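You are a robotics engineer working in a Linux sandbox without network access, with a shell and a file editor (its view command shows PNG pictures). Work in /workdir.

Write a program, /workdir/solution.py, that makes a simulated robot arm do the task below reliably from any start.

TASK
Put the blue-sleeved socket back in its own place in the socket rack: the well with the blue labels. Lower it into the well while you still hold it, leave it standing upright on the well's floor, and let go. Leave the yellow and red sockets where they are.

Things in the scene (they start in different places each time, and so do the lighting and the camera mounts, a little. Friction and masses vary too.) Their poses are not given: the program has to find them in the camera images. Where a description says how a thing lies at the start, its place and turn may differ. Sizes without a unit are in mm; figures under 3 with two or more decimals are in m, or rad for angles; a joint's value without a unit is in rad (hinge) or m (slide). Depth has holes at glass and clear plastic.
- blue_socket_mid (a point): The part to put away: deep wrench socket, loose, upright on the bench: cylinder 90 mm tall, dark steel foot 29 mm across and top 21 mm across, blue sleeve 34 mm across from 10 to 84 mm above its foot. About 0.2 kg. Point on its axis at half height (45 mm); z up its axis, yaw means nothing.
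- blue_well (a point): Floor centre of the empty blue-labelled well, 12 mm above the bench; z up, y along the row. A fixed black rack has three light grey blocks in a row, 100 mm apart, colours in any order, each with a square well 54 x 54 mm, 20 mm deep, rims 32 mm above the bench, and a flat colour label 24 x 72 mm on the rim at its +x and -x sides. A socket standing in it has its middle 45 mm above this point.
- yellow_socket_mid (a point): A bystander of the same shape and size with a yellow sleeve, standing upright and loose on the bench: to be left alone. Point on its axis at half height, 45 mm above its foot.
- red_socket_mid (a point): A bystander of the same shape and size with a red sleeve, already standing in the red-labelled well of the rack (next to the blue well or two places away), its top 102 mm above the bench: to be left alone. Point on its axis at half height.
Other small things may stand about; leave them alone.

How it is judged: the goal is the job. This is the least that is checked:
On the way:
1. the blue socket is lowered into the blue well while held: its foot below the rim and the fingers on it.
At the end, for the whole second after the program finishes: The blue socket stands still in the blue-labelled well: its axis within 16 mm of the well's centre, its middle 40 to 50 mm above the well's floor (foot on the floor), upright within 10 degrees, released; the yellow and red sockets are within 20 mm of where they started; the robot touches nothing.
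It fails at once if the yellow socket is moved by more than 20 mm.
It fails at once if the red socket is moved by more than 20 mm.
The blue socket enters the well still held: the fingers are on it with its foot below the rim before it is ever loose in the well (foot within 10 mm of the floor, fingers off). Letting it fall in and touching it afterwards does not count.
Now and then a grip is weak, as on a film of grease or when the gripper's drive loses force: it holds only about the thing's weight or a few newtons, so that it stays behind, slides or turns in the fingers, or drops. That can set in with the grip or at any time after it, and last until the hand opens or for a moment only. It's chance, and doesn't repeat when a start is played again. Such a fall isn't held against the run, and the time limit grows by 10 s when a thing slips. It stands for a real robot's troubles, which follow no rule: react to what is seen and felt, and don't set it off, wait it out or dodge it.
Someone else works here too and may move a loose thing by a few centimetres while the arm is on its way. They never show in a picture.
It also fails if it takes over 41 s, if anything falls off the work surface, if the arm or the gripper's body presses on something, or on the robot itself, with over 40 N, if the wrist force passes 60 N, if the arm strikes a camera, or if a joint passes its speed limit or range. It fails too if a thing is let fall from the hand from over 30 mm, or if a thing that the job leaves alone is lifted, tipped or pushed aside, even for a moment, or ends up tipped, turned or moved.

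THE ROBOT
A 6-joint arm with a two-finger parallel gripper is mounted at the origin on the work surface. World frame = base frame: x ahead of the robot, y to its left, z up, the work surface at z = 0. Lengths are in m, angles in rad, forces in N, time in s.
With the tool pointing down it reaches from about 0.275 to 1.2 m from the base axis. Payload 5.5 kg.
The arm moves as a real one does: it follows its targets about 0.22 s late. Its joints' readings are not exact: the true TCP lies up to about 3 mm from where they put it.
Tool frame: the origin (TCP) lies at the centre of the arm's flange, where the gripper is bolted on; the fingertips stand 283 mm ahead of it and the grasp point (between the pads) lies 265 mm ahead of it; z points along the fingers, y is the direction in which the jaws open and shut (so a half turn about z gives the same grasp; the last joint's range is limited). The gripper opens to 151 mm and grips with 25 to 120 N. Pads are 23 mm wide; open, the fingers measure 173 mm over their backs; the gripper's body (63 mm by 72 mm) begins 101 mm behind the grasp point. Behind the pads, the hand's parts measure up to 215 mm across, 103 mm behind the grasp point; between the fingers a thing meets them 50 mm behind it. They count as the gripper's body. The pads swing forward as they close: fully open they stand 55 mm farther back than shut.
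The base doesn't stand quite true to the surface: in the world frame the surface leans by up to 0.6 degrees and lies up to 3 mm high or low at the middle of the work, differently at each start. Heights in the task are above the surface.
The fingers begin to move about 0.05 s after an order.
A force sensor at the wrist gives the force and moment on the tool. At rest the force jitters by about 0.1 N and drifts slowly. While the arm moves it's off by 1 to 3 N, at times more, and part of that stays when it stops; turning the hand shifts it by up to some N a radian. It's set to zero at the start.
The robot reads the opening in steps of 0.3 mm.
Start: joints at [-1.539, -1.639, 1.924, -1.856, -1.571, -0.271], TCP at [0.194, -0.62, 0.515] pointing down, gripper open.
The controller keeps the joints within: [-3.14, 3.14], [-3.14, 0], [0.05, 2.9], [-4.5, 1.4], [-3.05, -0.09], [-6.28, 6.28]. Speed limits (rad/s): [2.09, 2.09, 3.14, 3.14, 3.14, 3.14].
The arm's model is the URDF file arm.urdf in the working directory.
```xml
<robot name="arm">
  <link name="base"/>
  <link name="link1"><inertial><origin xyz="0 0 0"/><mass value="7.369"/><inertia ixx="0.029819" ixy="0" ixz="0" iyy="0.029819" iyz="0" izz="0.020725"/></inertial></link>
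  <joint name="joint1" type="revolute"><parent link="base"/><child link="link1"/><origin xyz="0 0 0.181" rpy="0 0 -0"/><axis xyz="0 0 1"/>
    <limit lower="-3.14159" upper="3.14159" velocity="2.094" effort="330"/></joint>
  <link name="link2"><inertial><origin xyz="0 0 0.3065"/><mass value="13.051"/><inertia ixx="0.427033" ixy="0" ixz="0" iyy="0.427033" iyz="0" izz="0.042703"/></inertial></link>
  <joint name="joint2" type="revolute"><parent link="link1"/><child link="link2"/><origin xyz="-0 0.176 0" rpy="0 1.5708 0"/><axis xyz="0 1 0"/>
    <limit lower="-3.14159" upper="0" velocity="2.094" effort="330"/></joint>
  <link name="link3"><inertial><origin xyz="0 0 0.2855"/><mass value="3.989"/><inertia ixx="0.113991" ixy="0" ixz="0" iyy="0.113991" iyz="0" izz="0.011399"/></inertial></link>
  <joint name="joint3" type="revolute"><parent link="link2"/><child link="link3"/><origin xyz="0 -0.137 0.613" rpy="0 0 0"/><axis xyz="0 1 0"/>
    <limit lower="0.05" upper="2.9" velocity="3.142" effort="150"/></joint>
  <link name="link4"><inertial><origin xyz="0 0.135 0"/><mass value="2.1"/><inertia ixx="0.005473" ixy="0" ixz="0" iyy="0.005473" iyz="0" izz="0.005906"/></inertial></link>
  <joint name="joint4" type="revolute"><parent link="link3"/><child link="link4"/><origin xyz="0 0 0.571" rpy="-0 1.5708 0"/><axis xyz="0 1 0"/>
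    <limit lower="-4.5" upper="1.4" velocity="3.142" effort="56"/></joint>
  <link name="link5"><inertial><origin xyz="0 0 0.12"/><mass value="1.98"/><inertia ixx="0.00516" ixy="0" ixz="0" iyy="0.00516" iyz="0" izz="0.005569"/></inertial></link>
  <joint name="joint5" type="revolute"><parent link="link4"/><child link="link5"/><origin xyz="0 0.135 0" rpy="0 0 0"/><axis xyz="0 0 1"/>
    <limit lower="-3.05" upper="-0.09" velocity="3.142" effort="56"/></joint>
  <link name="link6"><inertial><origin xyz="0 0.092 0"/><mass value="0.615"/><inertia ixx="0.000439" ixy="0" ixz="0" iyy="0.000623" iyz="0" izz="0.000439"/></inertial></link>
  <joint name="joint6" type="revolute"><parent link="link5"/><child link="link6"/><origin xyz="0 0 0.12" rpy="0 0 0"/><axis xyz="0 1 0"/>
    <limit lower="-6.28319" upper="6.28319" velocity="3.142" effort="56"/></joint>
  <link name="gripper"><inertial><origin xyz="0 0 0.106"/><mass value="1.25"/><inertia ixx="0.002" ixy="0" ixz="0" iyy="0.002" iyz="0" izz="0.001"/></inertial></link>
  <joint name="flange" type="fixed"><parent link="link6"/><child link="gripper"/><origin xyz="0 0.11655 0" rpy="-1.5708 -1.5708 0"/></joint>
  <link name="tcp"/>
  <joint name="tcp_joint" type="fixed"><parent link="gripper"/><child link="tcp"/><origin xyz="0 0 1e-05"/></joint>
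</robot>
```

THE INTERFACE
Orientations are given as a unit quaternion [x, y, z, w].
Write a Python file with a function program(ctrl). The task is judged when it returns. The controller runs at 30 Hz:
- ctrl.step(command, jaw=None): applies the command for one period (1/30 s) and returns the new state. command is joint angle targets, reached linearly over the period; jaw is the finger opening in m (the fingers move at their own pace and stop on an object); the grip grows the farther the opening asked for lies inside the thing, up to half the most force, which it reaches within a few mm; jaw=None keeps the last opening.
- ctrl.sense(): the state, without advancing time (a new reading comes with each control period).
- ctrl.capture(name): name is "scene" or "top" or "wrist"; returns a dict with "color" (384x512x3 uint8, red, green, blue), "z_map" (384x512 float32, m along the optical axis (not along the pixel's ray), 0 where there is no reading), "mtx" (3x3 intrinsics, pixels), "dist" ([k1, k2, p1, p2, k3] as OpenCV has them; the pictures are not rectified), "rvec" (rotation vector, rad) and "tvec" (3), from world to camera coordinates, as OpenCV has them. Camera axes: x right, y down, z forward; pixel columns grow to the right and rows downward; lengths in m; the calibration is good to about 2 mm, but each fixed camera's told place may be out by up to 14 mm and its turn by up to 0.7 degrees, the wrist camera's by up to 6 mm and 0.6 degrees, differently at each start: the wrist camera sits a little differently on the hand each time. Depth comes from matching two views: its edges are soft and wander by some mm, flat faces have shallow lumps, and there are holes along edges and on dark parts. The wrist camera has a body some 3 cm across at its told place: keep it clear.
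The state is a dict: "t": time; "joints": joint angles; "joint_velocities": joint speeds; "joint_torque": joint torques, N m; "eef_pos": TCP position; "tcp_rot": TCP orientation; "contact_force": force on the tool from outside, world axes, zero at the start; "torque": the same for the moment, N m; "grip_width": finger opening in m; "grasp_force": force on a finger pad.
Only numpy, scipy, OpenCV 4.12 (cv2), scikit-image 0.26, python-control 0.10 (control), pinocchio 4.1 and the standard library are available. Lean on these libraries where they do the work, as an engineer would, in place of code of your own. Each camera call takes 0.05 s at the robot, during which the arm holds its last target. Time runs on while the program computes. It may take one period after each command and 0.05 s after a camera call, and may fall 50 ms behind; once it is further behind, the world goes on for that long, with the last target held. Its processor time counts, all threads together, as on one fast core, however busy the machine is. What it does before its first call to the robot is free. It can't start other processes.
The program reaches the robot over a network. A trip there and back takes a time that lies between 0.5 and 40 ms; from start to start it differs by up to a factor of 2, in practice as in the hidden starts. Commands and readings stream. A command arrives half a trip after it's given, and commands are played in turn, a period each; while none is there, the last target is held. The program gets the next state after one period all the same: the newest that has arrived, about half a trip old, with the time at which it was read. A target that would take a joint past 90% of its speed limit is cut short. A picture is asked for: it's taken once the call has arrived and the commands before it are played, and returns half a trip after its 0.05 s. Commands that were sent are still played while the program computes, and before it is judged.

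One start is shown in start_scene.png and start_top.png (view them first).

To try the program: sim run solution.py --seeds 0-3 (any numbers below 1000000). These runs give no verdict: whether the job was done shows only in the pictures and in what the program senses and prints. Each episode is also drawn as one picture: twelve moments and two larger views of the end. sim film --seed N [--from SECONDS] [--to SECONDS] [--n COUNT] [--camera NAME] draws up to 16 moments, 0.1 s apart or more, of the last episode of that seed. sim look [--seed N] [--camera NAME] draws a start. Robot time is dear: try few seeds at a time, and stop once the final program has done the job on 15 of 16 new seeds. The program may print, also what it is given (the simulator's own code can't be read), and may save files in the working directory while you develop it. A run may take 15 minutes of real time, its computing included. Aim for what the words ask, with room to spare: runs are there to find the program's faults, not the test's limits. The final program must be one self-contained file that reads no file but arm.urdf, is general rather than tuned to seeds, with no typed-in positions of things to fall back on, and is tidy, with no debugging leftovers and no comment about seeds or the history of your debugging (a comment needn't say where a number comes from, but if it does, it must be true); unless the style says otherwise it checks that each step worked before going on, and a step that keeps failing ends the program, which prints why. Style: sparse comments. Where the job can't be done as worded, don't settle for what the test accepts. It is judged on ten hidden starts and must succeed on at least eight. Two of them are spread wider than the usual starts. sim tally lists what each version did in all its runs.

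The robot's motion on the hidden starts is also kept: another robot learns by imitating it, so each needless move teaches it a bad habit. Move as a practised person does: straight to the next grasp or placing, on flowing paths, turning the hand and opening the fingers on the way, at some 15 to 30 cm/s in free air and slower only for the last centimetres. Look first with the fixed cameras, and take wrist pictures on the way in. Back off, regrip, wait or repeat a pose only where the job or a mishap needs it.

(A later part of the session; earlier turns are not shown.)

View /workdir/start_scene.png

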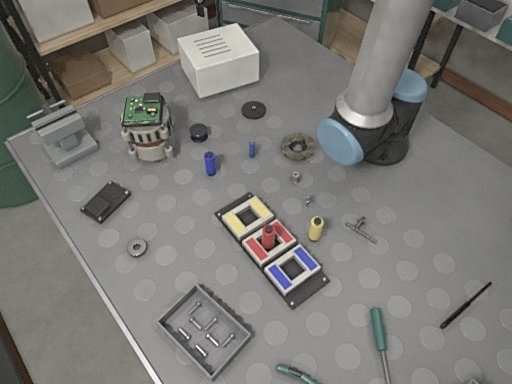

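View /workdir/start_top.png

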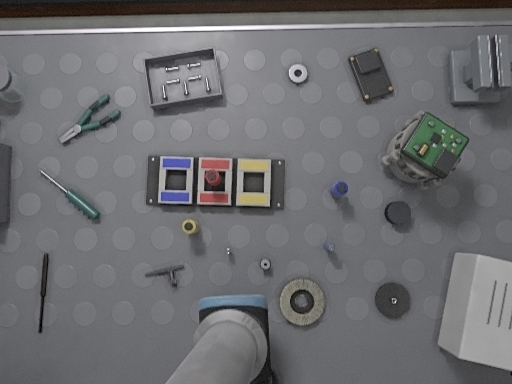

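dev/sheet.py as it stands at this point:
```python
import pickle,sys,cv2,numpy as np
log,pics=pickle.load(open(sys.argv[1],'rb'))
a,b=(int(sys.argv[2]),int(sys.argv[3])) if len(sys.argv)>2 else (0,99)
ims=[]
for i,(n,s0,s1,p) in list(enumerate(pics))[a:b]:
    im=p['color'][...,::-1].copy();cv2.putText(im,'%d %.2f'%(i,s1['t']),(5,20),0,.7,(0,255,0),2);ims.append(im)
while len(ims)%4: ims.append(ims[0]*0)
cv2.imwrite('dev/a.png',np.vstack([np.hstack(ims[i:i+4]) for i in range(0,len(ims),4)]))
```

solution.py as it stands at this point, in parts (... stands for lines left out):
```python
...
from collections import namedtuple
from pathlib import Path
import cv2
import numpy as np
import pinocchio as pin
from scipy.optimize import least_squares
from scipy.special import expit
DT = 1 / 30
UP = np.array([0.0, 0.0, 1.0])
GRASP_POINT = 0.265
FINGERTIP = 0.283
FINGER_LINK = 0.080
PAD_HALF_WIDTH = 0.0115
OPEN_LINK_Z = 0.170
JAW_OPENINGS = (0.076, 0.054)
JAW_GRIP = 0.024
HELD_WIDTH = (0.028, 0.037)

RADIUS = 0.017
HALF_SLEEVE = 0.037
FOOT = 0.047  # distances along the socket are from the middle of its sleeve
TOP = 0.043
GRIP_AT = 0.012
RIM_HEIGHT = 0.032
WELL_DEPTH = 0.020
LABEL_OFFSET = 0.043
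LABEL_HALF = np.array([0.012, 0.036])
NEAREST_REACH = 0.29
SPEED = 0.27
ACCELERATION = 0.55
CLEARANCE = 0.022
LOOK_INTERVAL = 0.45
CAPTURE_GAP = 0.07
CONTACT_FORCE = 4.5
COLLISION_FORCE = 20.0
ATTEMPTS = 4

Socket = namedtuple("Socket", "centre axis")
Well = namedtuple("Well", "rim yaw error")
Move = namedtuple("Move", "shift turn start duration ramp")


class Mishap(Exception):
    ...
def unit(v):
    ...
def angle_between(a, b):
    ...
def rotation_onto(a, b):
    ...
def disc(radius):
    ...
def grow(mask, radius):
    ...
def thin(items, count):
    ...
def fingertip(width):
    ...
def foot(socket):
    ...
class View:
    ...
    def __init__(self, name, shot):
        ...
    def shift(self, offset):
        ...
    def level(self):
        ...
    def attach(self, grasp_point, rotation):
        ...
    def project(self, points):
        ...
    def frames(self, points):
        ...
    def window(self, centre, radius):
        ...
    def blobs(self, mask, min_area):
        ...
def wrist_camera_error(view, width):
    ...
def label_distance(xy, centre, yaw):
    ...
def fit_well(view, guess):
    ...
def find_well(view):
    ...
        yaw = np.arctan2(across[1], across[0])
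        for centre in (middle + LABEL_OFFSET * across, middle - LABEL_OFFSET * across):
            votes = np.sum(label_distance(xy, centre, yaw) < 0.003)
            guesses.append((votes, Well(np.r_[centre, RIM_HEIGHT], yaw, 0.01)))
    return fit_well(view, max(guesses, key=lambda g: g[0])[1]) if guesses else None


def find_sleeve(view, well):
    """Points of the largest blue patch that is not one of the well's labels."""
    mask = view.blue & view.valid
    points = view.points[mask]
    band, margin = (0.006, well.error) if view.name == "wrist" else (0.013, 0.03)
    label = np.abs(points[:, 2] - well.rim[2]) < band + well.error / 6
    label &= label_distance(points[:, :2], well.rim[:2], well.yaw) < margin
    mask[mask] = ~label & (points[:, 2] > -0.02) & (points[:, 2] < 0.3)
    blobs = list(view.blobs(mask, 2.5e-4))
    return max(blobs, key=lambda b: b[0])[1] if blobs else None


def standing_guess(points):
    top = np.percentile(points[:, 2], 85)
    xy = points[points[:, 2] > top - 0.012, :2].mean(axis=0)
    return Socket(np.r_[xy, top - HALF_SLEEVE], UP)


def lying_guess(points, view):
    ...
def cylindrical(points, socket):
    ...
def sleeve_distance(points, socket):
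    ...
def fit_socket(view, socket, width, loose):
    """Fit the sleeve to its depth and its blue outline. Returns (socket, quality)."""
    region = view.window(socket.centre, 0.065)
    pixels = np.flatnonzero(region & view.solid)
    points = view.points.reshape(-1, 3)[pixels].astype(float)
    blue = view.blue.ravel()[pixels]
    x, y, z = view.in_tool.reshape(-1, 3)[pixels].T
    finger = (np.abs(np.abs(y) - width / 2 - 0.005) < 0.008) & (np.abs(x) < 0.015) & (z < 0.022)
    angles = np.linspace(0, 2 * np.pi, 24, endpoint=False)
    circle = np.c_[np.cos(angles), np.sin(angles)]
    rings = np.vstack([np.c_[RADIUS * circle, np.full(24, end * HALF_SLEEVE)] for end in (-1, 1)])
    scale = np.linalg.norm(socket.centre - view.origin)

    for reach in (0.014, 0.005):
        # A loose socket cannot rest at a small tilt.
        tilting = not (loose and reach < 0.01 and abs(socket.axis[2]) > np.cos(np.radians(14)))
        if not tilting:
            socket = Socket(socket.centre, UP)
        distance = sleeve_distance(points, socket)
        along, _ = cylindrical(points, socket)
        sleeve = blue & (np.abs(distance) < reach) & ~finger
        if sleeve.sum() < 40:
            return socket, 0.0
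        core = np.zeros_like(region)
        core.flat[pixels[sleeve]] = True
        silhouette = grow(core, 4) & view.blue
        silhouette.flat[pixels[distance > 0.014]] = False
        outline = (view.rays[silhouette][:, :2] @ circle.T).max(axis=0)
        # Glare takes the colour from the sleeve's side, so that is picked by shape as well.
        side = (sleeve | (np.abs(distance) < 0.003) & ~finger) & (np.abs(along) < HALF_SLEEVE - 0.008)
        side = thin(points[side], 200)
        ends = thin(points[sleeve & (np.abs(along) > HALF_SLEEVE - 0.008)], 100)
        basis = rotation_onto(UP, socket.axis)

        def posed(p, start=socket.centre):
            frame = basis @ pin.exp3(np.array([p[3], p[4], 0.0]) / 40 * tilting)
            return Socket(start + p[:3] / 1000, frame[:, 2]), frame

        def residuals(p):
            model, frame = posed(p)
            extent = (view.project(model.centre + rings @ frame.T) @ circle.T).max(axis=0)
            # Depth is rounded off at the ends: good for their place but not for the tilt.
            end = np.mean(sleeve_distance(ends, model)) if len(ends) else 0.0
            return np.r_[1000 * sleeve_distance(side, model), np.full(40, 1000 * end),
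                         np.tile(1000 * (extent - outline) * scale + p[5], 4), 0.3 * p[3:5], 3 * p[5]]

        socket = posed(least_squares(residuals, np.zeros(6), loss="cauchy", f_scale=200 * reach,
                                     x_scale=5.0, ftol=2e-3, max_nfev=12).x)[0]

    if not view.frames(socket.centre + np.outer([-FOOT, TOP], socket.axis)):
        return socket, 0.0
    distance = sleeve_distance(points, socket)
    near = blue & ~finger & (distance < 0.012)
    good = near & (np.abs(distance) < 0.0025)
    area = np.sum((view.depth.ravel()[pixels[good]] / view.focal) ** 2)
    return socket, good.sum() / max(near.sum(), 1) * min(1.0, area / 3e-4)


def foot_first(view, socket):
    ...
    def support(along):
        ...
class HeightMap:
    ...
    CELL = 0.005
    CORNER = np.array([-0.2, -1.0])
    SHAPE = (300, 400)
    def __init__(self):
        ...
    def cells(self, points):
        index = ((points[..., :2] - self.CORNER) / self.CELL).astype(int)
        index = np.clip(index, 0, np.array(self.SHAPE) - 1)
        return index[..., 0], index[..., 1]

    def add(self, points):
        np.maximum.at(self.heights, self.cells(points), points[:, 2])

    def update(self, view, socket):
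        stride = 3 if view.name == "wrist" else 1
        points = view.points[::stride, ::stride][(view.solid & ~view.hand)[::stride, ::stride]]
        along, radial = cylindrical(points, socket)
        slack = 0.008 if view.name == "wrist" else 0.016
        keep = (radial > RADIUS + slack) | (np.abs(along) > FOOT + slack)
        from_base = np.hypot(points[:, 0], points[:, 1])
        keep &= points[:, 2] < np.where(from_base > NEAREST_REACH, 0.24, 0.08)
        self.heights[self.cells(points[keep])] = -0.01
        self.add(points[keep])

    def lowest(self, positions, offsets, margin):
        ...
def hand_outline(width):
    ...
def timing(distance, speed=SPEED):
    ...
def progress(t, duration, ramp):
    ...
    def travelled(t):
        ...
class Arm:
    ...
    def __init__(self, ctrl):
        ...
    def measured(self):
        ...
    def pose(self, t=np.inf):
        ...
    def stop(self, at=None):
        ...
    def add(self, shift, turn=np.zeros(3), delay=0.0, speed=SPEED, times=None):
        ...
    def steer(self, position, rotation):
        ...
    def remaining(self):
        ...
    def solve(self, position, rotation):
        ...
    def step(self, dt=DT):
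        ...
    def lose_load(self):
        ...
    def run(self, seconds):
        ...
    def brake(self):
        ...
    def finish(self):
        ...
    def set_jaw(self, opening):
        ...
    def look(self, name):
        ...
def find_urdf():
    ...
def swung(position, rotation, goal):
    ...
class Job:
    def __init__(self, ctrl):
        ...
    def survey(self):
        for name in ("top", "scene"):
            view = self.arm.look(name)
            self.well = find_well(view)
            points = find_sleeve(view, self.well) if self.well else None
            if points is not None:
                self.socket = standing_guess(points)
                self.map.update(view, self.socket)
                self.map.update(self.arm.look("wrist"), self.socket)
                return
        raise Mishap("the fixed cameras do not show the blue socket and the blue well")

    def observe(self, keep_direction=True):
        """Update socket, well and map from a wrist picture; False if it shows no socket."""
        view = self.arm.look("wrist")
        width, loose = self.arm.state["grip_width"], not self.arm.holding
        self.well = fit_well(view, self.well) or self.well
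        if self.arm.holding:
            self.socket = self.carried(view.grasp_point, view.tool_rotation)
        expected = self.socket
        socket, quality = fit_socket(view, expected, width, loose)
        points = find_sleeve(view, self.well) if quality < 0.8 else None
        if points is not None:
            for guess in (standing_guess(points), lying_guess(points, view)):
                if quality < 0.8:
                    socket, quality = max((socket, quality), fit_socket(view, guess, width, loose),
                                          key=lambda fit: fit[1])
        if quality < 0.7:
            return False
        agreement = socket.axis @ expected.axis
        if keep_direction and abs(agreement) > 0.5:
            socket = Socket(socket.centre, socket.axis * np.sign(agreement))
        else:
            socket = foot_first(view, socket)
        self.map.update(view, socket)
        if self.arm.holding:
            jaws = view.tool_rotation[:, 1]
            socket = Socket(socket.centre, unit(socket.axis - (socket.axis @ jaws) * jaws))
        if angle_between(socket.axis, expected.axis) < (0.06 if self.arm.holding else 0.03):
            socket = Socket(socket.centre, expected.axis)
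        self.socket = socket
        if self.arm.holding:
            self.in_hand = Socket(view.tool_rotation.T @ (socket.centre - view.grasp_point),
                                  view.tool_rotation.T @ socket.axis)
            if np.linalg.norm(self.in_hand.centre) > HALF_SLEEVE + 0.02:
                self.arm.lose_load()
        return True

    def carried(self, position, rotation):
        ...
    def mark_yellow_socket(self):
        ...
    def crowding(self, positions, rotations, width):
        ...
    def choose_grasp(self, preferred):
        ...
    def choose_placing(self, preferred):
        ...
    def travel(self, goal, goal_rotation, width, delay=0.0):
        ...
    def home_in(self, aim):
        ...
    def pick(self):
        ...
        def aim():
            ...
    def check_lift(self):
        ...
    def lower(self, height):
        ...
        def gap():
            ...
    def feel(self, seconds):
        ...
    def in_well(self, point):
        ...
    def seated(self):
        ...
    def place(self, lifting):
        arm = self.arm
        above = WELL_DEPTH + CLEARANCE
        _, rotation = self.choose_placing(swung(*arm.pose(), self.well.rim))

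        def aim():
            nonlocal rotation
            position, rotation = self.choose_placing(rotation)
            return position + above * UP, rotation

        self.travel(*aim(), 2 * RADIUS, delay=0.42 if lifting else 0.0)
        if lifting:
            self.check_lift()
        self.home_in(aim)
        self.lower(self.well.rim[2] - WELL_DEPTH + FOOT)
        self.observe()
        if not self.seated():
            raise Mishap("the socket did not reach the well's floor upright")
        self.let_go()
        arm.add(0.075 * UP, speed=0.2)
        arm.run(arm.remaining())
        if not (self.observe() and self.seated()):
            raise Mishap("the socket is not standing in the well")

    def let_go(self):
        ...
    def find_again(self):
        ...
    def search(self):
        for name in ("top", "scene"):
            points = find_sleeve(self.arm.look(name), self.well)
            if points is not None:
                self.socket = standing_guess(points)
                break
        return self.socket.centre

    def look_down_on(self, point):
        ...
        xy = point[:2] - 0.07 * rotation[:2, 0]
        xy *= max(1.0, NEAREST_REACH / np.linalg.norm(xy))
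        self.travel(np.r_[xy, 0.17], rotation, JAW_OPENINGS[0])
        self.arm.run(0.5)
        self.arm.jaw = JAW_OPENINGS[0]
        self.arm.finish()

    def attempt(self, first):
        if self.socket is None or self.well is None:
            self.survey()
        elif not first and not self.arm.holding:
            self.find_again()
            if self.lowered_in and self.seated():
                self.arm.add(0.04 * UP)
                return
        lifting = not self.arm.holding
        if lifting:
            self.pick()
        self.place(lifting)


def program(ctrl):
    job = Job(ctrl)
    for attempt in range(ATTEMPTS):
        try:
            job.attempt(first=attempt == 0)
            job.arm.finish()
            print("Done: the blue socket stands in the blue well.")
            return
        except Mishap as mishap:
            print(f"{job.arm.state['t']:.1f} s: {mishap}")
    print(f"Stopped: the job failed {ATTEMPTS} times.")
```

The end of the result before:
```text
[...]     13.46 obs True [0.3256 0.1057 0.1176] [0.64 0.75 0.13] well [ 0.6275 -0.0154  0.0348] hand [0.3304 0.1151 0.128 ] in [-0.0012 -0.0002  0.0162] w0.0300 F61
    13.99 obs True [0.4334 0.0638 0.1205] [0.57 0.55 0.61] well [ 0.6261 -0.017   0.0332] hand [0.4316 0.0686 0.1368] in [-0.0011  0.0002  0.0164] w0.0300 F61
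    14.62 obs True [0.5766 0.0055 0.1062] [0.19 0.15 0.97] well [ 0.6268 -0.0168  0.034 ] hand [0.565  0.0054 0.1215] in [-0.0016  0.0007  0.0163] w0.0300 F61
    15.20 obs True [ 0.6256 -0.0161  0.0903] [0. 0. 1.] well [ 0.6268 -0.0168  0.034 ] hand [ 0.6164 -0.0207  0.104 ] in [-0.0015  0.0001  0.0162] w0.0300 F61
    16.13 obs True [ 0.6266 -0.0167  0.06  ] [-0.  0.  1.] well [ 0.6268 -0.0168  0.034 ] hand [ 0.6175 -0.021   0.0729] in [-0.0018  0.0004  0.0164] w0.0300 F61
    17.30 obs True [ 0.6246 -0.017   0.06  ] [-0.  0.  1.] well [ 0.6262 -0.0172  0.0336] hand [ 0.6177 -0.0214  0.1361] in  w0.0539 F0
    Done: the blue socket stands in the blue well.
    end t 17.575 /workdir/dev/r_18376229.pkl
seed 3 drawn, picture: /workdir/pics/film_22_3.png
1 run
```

```bash
cd /workdir; cat > dev/off2.py <<'E'
import sys,pickle,glob,time;sys.path.insert(0,'.')
from solution import *
np.set_printoptions(precision=4,suppress=True,linewidth=200)
class C:
    def sense(s):return s.s
    def capture(s,n):return s.p
ims=[]
for f in sys.argv[1:]:
    log,pics=pickle.load(open(f,'rb'))
    t=np.array([l[2]['t'] for l in log]);print(f,t[0],[(round(a,2),round(b,2)) for a,b in zip(t,np.diff(t)) if b>.13],[p[2]['t'] for p in pics[:2]])
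    c=C();c.s=pics[1][1];c.p=pics[0][3];j=Job(c);w=find_well(j.arm.look('top'));c.p=pics[1][3];j.arm.look('wrist');print(j.arm.camera_error)
    for n,s0,s1,p in pics[2:]:
        if n!='wrist':continue
        c.p=p;v=j.arm.look(n);w=fit_well(v,w) or w
        if s1['grasp_force']>1: continue
        P=find_sleeve(v,w)
        if P is None: print(s1['t'],'none');continue
        so,q=max((fit_socket(v,g,s1['grip_width'],True) for g in(standing_guess(P),lying_guess(P,v))),key=lambda x:x[1])
        if abs(so.axis[2])>.9: continue
        points=v.points[v.window(so.centre,0.07)&v.valid&~v.blue];al,ra=cylindrical(points,so)
        def support(along):
            return ((along < -HALF_SLEEVE - 0.001) & (along > -FOOT) & (np.abs(ra - 0.0145) < 0.0015)).sum()+((along > HALF_SLEEVE + 0.001) & (along < TOP) & (np.abs(ra - 0.0105) < 0.0015)).sum()
        print(s1['t'],round(q,2),foot_first(v,so),support(al),support(-al))
E
python3 dev/off2.py dev/r_18226538.pkl dev/r_18373352.pkl dev/r_18376229.pkl; python3 dev/sheet.py dev/r_18373352.pkl 9 25
```

View /workdir/dev/a.png

```text
dev/r_18226538.pkl 0.1667 [(np.float64(5.75), np.float64(0.16)), (np.float64(6.04), np.float64(0.31)), (np.float64(8.25), np.float64(0.15)), (np.float64(13.45), np.float64(0.15))] [0.0583, 0.1333]
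[ 0.0007  0.0029 -0.0038]
5.8167 0.99 Socket(centre=array([ 0.3709, -0.0315,  0.0213]), axis=array([0.2207, 0.9753, 0.0011])) 17 109
6.1083 0.33 Socket(centre=array([ 0.3408, -0.0387,  0.0456]), axis=array([0.5673, 0.1313, 0.813 ])) 28 73
8.3167 0.99 Socket(centre=array([ 0.255 , -0.0115,  0.0218]), axis=array([0.1749, 0.9846, 0.0076])) 16 265
8.6 0.99 Socket(centre=array([ 0.255 , -0.0115,  0.022 ]), axis=array([0.172 , 0.985 , 0.0164])) 26 269
9.8 0.98 Socket(centre=array([ 0.2552, -0.0122,  0.0224]), axis=array([ 0.1754,  0.9845, -0.0036])) 44 183
10.375 0.95 Socket(centre=array([ 0.2556, -0.0119,  0.0226]), axis=array([ 0.1758,  0.9844, -0.0069])) 42 106
10.7083 0.95 Socket(centre=array([ 0.2557, -0.0115,  0.0227]), axis=array([ 0.1659,  0.9861, -0.0103])) 56 117
11.2083 0.94 Socket(centre=array([ 0.2561, -0.0103,  0.0225]), axis=array([ 0.1615,  0.9869, -0.0014])) 3 203
dev/r_18373352.pkl 0.8417 [(np.float64(2.41), np.float64(0.17)), (np.float64(6.73), np.float64(0.31)), (np.float64(8.34), np.float64(0.17)), (np.float64(8.64), np.float64(0.18)), (np.float64(9.29), np.float64(0.25)), (np.float64(10.09), np.float64(0.19)), (np.float64(10.72), np.float64(0.19))] [0.0667, 0.7083]
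[ 0.0008 -0.0004 -0.001 ]
6.8083 0.69 Socket(centre=array([ 0.583 , -0.1291,  0.0465]), axis=array([ 0.9267, -0.1483,  0.3452])) 3 45
8.4167 0.75 Socket(centre=array([ 0.5845, -0.1296,  0.047 ]), axis=array([ 0.9311, -0.1408,  0.3366])) 11 49
8.7167 0.74 Socket(centre=array([ 0.5845, -0.1292,  0.0465]), axis=array([ 0.9307, -0.1136,  0.3476])) 7 52
9.375 0.74 Socket(centre=array([ 0.585 , -0.1296,  0.0471]), axis=array([ 0.9318, -0.1262,  0.3403])) 16 55
9.825 0.85 Socket(centre=array([ 0.5921, -0.1301,  0.0499]), axis=array([ 0.929 , -0.1406,  0.3424])) 1 94
10.175 0.73 Socket(centre=array([ 0.5933, -0.1305,  0.0502]), axis=array([ 0.9355, -0.1059,  0.3371])) 0 114
dev/r_18376229.pkl 0.8333 [(np.float64(2.5), np.float64(0.17)), (np.float64(5.48), np.float64(0.2)), (np.float64(6.52), np.float64(0.22)), (np.float64(7.08), np.float64(0.17)), (np.float64(9.38), np.float64(0.17))] [0.0583, 0.725]
[ 0.0014  0.001  -0.0022]
6.5917 0.84 Socket(centre=array([ 0.5593, -0.0407,  0.0484]), axis=array([0.4814, 0.4387, 0.7588])) 3 40
7.1417 none
9.45 0.98 Socket(centre=array([0.3008, 0.1138, 0.0154]), axis=array([0.6329, 0.7739, 0.0228])) 25 170
9.7083 0.96 Socket(centre=array([0.3008, 0.1141, 0.0149]), axis=array([0.6356, 0.7712, 0.0341])) 24 131
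10.5417 0.98 Socket(centre=array([0.3008, 0.1135, 0.0156]), axis=array([0.6169, 0.787 , 0.0123])) 44 174
11.1417 0.93 Socket(centre=array([0.301 , 0.1135, 0.0151]), axis=array([0.6279, 0.778 , 0.0197])) 48 88
11.4833 0.94 Socket(centre=array([0.3022, 0.1141, 0.0153]), axis=array([0.6145, 0.7888, 0.0175])) 33 114
11.9833 0.93 Socket(centre=array([0.3026, 0.1143, 0.0149]), axis=array([0.6277, 0.7782, 0.0198])) 1 112
```

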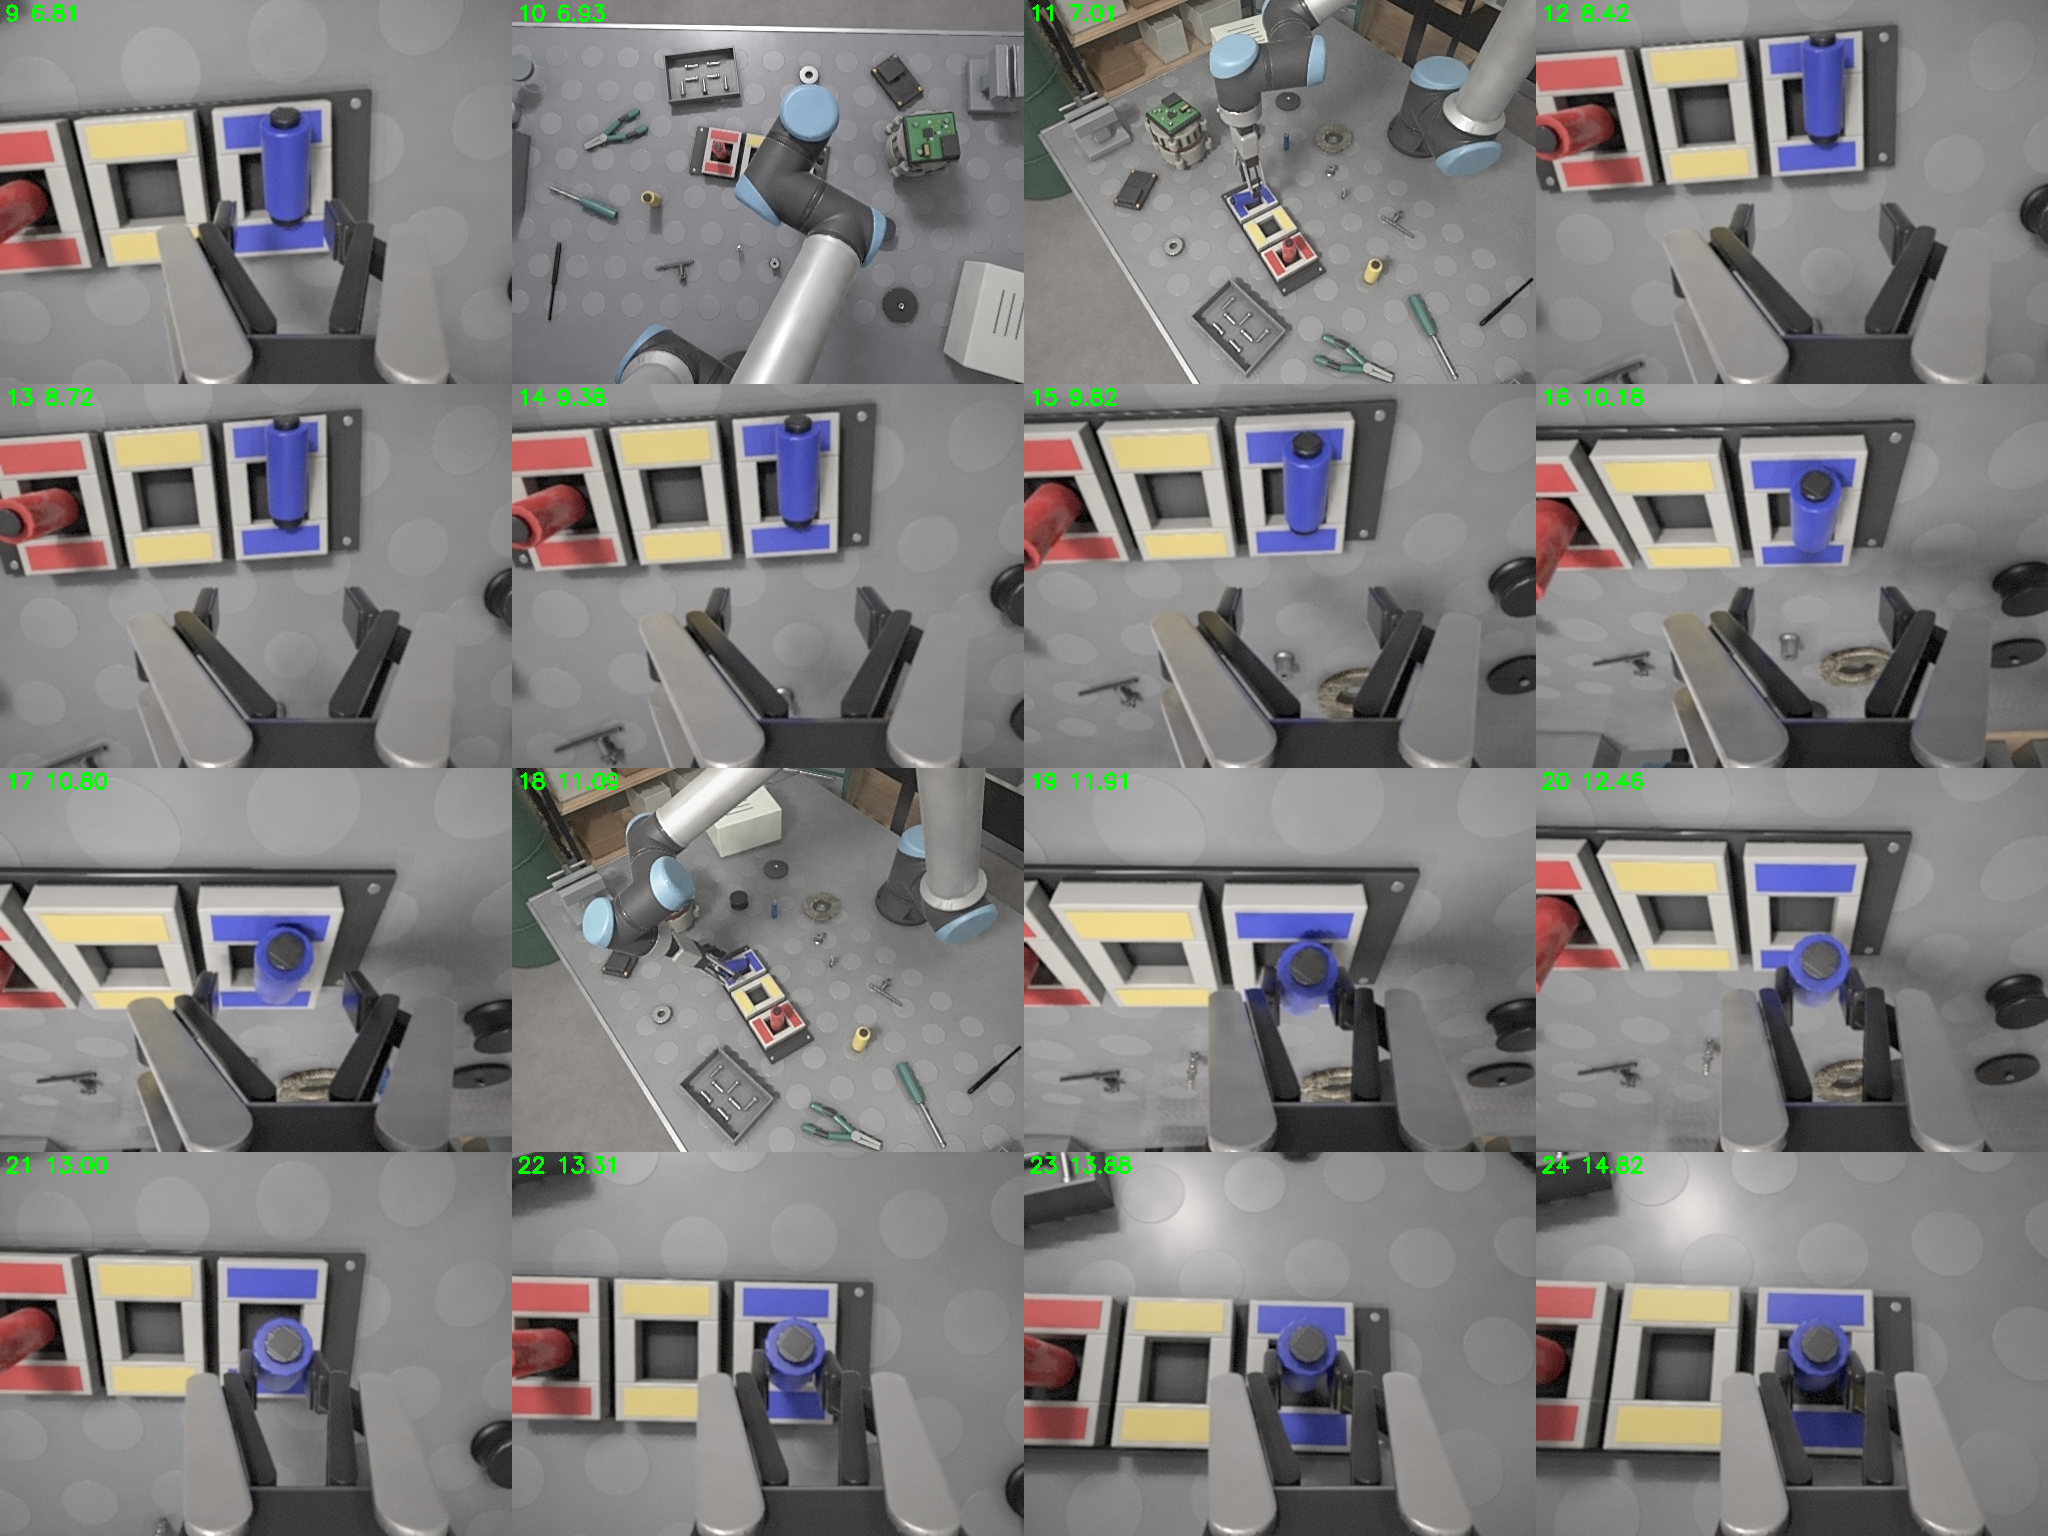

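```bash
cd /workdir; python3 - <<'E'
s=open('solution.py').read()
def rep(a,b):
    global s
    assert s.count(a)==1,a
    s=s.replace(a,b)
a=s.index("def find_sleeve");b=s.index("def standing_guess")
s=s[:a]+'''def mask_labels(view, well):
    """Take the well's labels out of a picture's blue."""
    mask = view.blue & view.valid
    points = view.points[mask]
    band = 0.003 + well.error / 4 if view.name == "wrist" else 0.013
    margin = well.error if view.name == "wrist" else 0.03
    label = np.abs(points[:, 2] - well.rim[2]) < band
    view.blue[mask] = ~(label & (label_distance(points[:, :2], well.rim[:2], well.yaw) < margin))


def find_sleeve(view):
    """Points of the largest blue patch on or over the bench."""
    height = view.points[..., 2]
    blobs = list(view.blobs(view.blue & view.valid & (height > -0.02) & (height < 0.3), 2.5e-4))
    return max(blobs, key=lambda blob: blob[0])[1] if blobs else None


'''+s[b:]
rep("""            points = find_sleeve(view, self.well) if self.well else None
            if points is not None:
""","""            if self.well is None:
                continue
            mask_labels(view, self.well)
            points = find_sleeve(view)
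            if points is not None and standing_guess(points).centre[2] > FOOT / 2:
""")
rep("""        self.well = fit_well(view, self.well) or self.well
""","""        self.well = fit_well(view, self.well) or self.well
        mask_labels(view, self.well)
""")
rep("find_sleeve(view, self.well) if quality","find_sleeve(view) if quality")
rep("""            points = find_sleeve(self.arm.look(name), self.well)
""","""            view = self.arm.look(name)
            mask_labels(view, self.well)
            points = find_sleeve(view)
""")
rep("quality < 0.7:","quality < 0.65:")
rep("HELD_WIDTH = (0.028, 0.037)","HELD_WIDTH = (0.0265, 0.037)")
rep("ATTEMPTS = 4","ATTEMPTS = 5")
rep("delay=0.42 if","delay=0.3 if")
rep("""        def residuals(p):
            model, frame = posed(p)
            extent = (view.project(model.centre + rings @ frame.T) @ circle.T).max(axis=0)
""","""        def overhang(model, frame):
            extent = (view.project(model.centre + rings @ frame.T) @ circle.T).max(axis=0)
            return (extent - outline) * scale

        def residuals(p):
            model, frame = posed(p)
""")
rep("np.tile(1000 * (extent - outline) * scale + p[5], 4)","np.tile(1000 * overhang(model, frame) + p[5], 4)")
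rep("""        socket = posed(least_squares(residuals, np.zeros(6), loss="cauchy", f_scale=200 * reach,
                                     x_scale=5.0, ftol=2e-3, max_nfev=12).x)[0]

    if not view.frames(socket.centre + np.outer([-FOOT, TOP], socket.axis)):
""","""        socket, frame = posed(least_squares(residuals, np.zeros(6), loss="cauchy", f_scale=200 * reach,
                                            x_scale=5.0, ftol=2e-3, max_nfev=12).x)

    too_small = np.median(overhang(socket, frame)) > 0.005
    if too_small or not view.frames(socket.centre + np.outer([-FOOT, TOP], socket.axis)):
""")
rep("    for reach in (0.014, 0.005):\n","    # The unknowns are in mm: shift (3), tilt as the shift of an end (2), blur of the outline.\n    for reach in (0.014, 0.005):\n")
rep("""        from_base = np""","""        if loose:
            beneath = self.cells(points[~keep])
            self.heights[beneath] = np.minimum(self.heights[beneath], socket.centre[2] - RADIUS)
        from_base = np""")
rep("def update(self, view, socket):","def update(self, view, socket, loose=True):")
rep("self.map.update(view, socket)","self.map.update(view, socket, loose)")
rep("def program(ctrl):\n","def program(ctrl):\n    cv2.setNumThreads(1)\n")
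rep("""        if self.socket is None or self.well is None:
            self.survey()
        elif not first and not self.arm.holding:""","""        if self.socket is None:
            self.survey()
        elif not self.arm.holding:""")
rep("def attempt(self, first):","def attempt(self):")
rep("job.attempt(first=attempt == 0)","job.attempt()")
rep("for attempt in range(ATTEMPTS)","for _ in range(ATTEMPTS)")
open('solution.py','w').write(s)
E
sed -i 's/P=find_sleeve(v,w)/mask_labels(v,w);P=find_sleeve(v)/' dev/off2.py
python3 dev/off2.py dev/r_18226538.pkl dev/r_18373352.pkl dev/r_18376229.pkl | cut -c1-150
cat > dev/off3.py <<'E'
import sys,pickle,glob;sys.path.insert(0,'.')
from solution import *
np.set_printoptions(precision=4,suppress=True,linewidth=200)
class C:
    def sense(s):return s.s
    def capture(s,n):return s.p
E=[]
for f in sorted(glob.glob('dev/r_*'))[1:]:
    log,pics=pickle.load(open(f,'rb'))
    c=C();c.s=pics[1][1];c.p=pics[0][3];j=Job(c);w=find_well(j.arm.look('top'));c.p=pics[1][3];j.arm.look('wrist');E.append(j.arm.camera_error);o=[]
    for n,s0,s1,p in pics[2:]:
        if n!='wrist':continue
        c.p=p;v=j.arm.look(n);w2=fit_well(v,w);w=w2 or w;mask_labels(v,w);P=find_sleeve(v)
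        if P is None: o.append('--');continue
        so,q=max((fit_socket(v,g,s1['grip_width'],s1['grasp_force']<1) for g in(standing_guess(P),lying_guess(P,v))),key=lambda x:x[1])
        o.append('%d%s'%(q*100,'w' if w2 else ''))
    print(E[-1],*o)
print(np.mean(E,0))
E
python3 dev/off3.py
```

```text
dev/r_18226538.pkl 0.1667 [(np.float64(5.75), np.float64(0.16)), (np.float64(6.04), np.float64(0.31)), (np.float64(8.25), np.float64(0.15)), (np.float
[ 0.0007  0.0029 -0.0038]
5.8167 0.99 Socket(centre=array([ 0.3709, -0.0315,  0.0213]), axis=array([0.2207, 0.9753, 0.0011])) 17 109
6.1083 0.33 Socket(centre=array([ 0.3408, -0.0387,  0.0456]), axis=array([0.5673, 0.1313, 0.813 ])) 28 73
8.3167 0.99 Socket(centre=array([ 0.255 , -0.0115,  0.0218]), axis=array([0.1749, 0.9846, 0.0076])) 16 265
8.6 0.99 Socket(centre=array([ 0.255 , -0.0115,  0.022 ]), axis=array([0.172 , 0.985 , 0.0164])) 26 269
9.8 0.98 Socket(centre=array([ 0.2552, -0.0122,  0.0224]), axis=array([ 0.1754,  0.9845, -0.0036])) 44 183
10.375 0.95 Socket(centre=array([ 0.2556, -0.0119,  0.0226]), axis=array([ 0.1758,  0.9844, -0.0069])) 42 106
10.7083 0.95 Socket(centre=array([ 0.2557, -0.0115,  0.0227]), axis=array([ 0.1659,  0.9861, -0.0103])) 56 117
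11.2083 0.94 Socket(centre=array([ 0.2561, -0.0103,  0.0225]), axis=array([ 0.1615,  0.9869, -0.0014])) 3 203
dev/r_18373352.pkl 0.8417 [(np.float64(2.41), np.float64(0.17)), (np.float64(6.73), np.float64(0.31)), (np.float64(8.34), np.float64(0.17)), (np.float
[ 0.0008 -0.0004 -0.001 ]
6.8083 0.93 Socket(centre=array([ 0.5903, -0.1304,  0.0492]), axis=array([ 0.9268, -0.135 ,  0.3504])) 15 97
8.4167 0.94 Socket(centre=array([ 0.5892, -0.1304,  0.0485]), axis=array([ 0.9367, -0.1298,  0.3252])) 10 134
8.7167 0.93 Socket(centre=array([ 0.5892, -0.1302,  0.0484]), axis=array([ 0.9314, -0.129 ,  0.3404])) 19 145
9.375 0.93 Socket(centre=array([ 0.5894, -0.1299,  0.0487]), axis=array([ 0.9322, -0.139 ,  0.3342])) 14 100
9.825 0.92 Socket(centre=array([ 0.5916, -0.1304,  0.0498]), axis=array([ 0.9279, -0.1397,  0.3458])) 1 89
10.175 0.91 Socket(centre=array([ 0.592 , -0.1304,  0.05  ]), axis=array([ 0.9268, -0.125 ,  0.3541])) 0 52
10.8 0.9 Socket(centre=array([ 0.5924, -0.1312,  0.0508]), axis=array([ 0.9314, -0.1119,  0.3464])) 0 67
dev/r_18376229.pkl 0.8333 [(np.float64(2.5), np.float64(0.17)), (np.float64(5.48), np.float64(0.2)), (np.float64(6.52), np.float64(0.22)), (np.float64
[ 0.0014  0.001  -0.0022]
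6.5917 0.97 Socket(centre=array([ 0.559 , -0.0407,  0.0485]), axis=array([0.4815, 0.438 , 0.7591])) 3 40
7.1417 none
9.45 0.98 Socket(centre=array([0.3008, 0.1138, 0.0154]), axis=array([0.6329, 0.7739, 0.0228])) 25 170
9.7083 0.96 Socket(centre=array([0.3008, 0.1141, 0.0149]), axis=array([0.6356, 0.7712, 0.0341])) 24 131
10.5417 0.98 Socket(centre=array([0.3008, 0.1135, 0.0156]), axis=array([0.6169, 0.787 , 0.0123])) 44 174
11.1417 0.93 Socket(centre=array([0.301 , 0.1135, 0.0151]), axis=array([0.6279, 0.778 , 0.0197])) 48 88
11.4833 0.94 Socket(centre=array([0.3022, 0.1141, 0.0153]), axis=array([0.6145, 0.7888, 0.0175])) 33 114
11.9833 0.93 Socket(centre=array([0.3026, 0.1143, 0.0149]), axis=array([0.6277, 0.7782, 0.0198])) 1 112
[-0.001  -0.003  -0.0008] -- 0 91 96 96 95 95 96w 95w 94w 92w 91w
[-0.0022  0.0029 -0.0014] -- -- 94w 91w 94 91 92 91w 90w 87w 86w
[-0.0041  0.0022  0.0006] -- -- 93 80w 89w 92w 91w 91w 90w 87w 86w
[0.0018 0.001  0.0049] 88 91 92w 96 95 95w 95w 95w 92w 91w
[ 0.0015  0.0012 -0.0023] 90 91w 94w 92w 93w 92w 92w 91w 93w 90w 89w
[0.0047 0.0026 0.0029] 0 89w 85w 91w 94w 91w 90w 91w 87w 87w
[ 0.0008  0.0029 -0.0035] 93 92 92 95 96 95 94 94w 94w 95w 92w 88w
[ 0.0007 -0.0004 -0.0014] 92 93w 88w 93w 94w 92w 92w 90w 86w
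[-0.0005 -0.001  -0.0012] 87 88 86 91 90 92 91w 89w 90w 86w 87w
[ 0.0007  0.0029 -0.0038] 91 90 93 95 96 95 91 98w 32w 98 99 97 94 95 94 94 94 92 93w 93 91 86w
[0.0016 0.0012 0.005 ] 90 92 94w 96 95 96 95 95 96 95 96 96w 95w 94w 91w 93w
[0.0049 0.0025 0.003 ] 0 87w 83w 90w 93w 90w 90w 90w 87w 84w
[0.0017 0.0012 0.0049] 87 91 95w 96 95 96w -- 90w 88w 89w 94w 95w 96w 96w 96w 96w 93w 92w
[ 0.0008 -0.0004 -0.001 ] 91 93w 87w 92w 94w 93w 93w 93w 93w 93w 91w 90w 90 72 86w 89w 93w 91w 89w 87w
[ 0.0014  0.001  -0.0022] 0 91w 95w 92w 93w 91w 92w 96w -- 97 96 98 93 94 93 92 91 92w 95w 93 92 88w
[0.0008 0.0011 0.0002]
```

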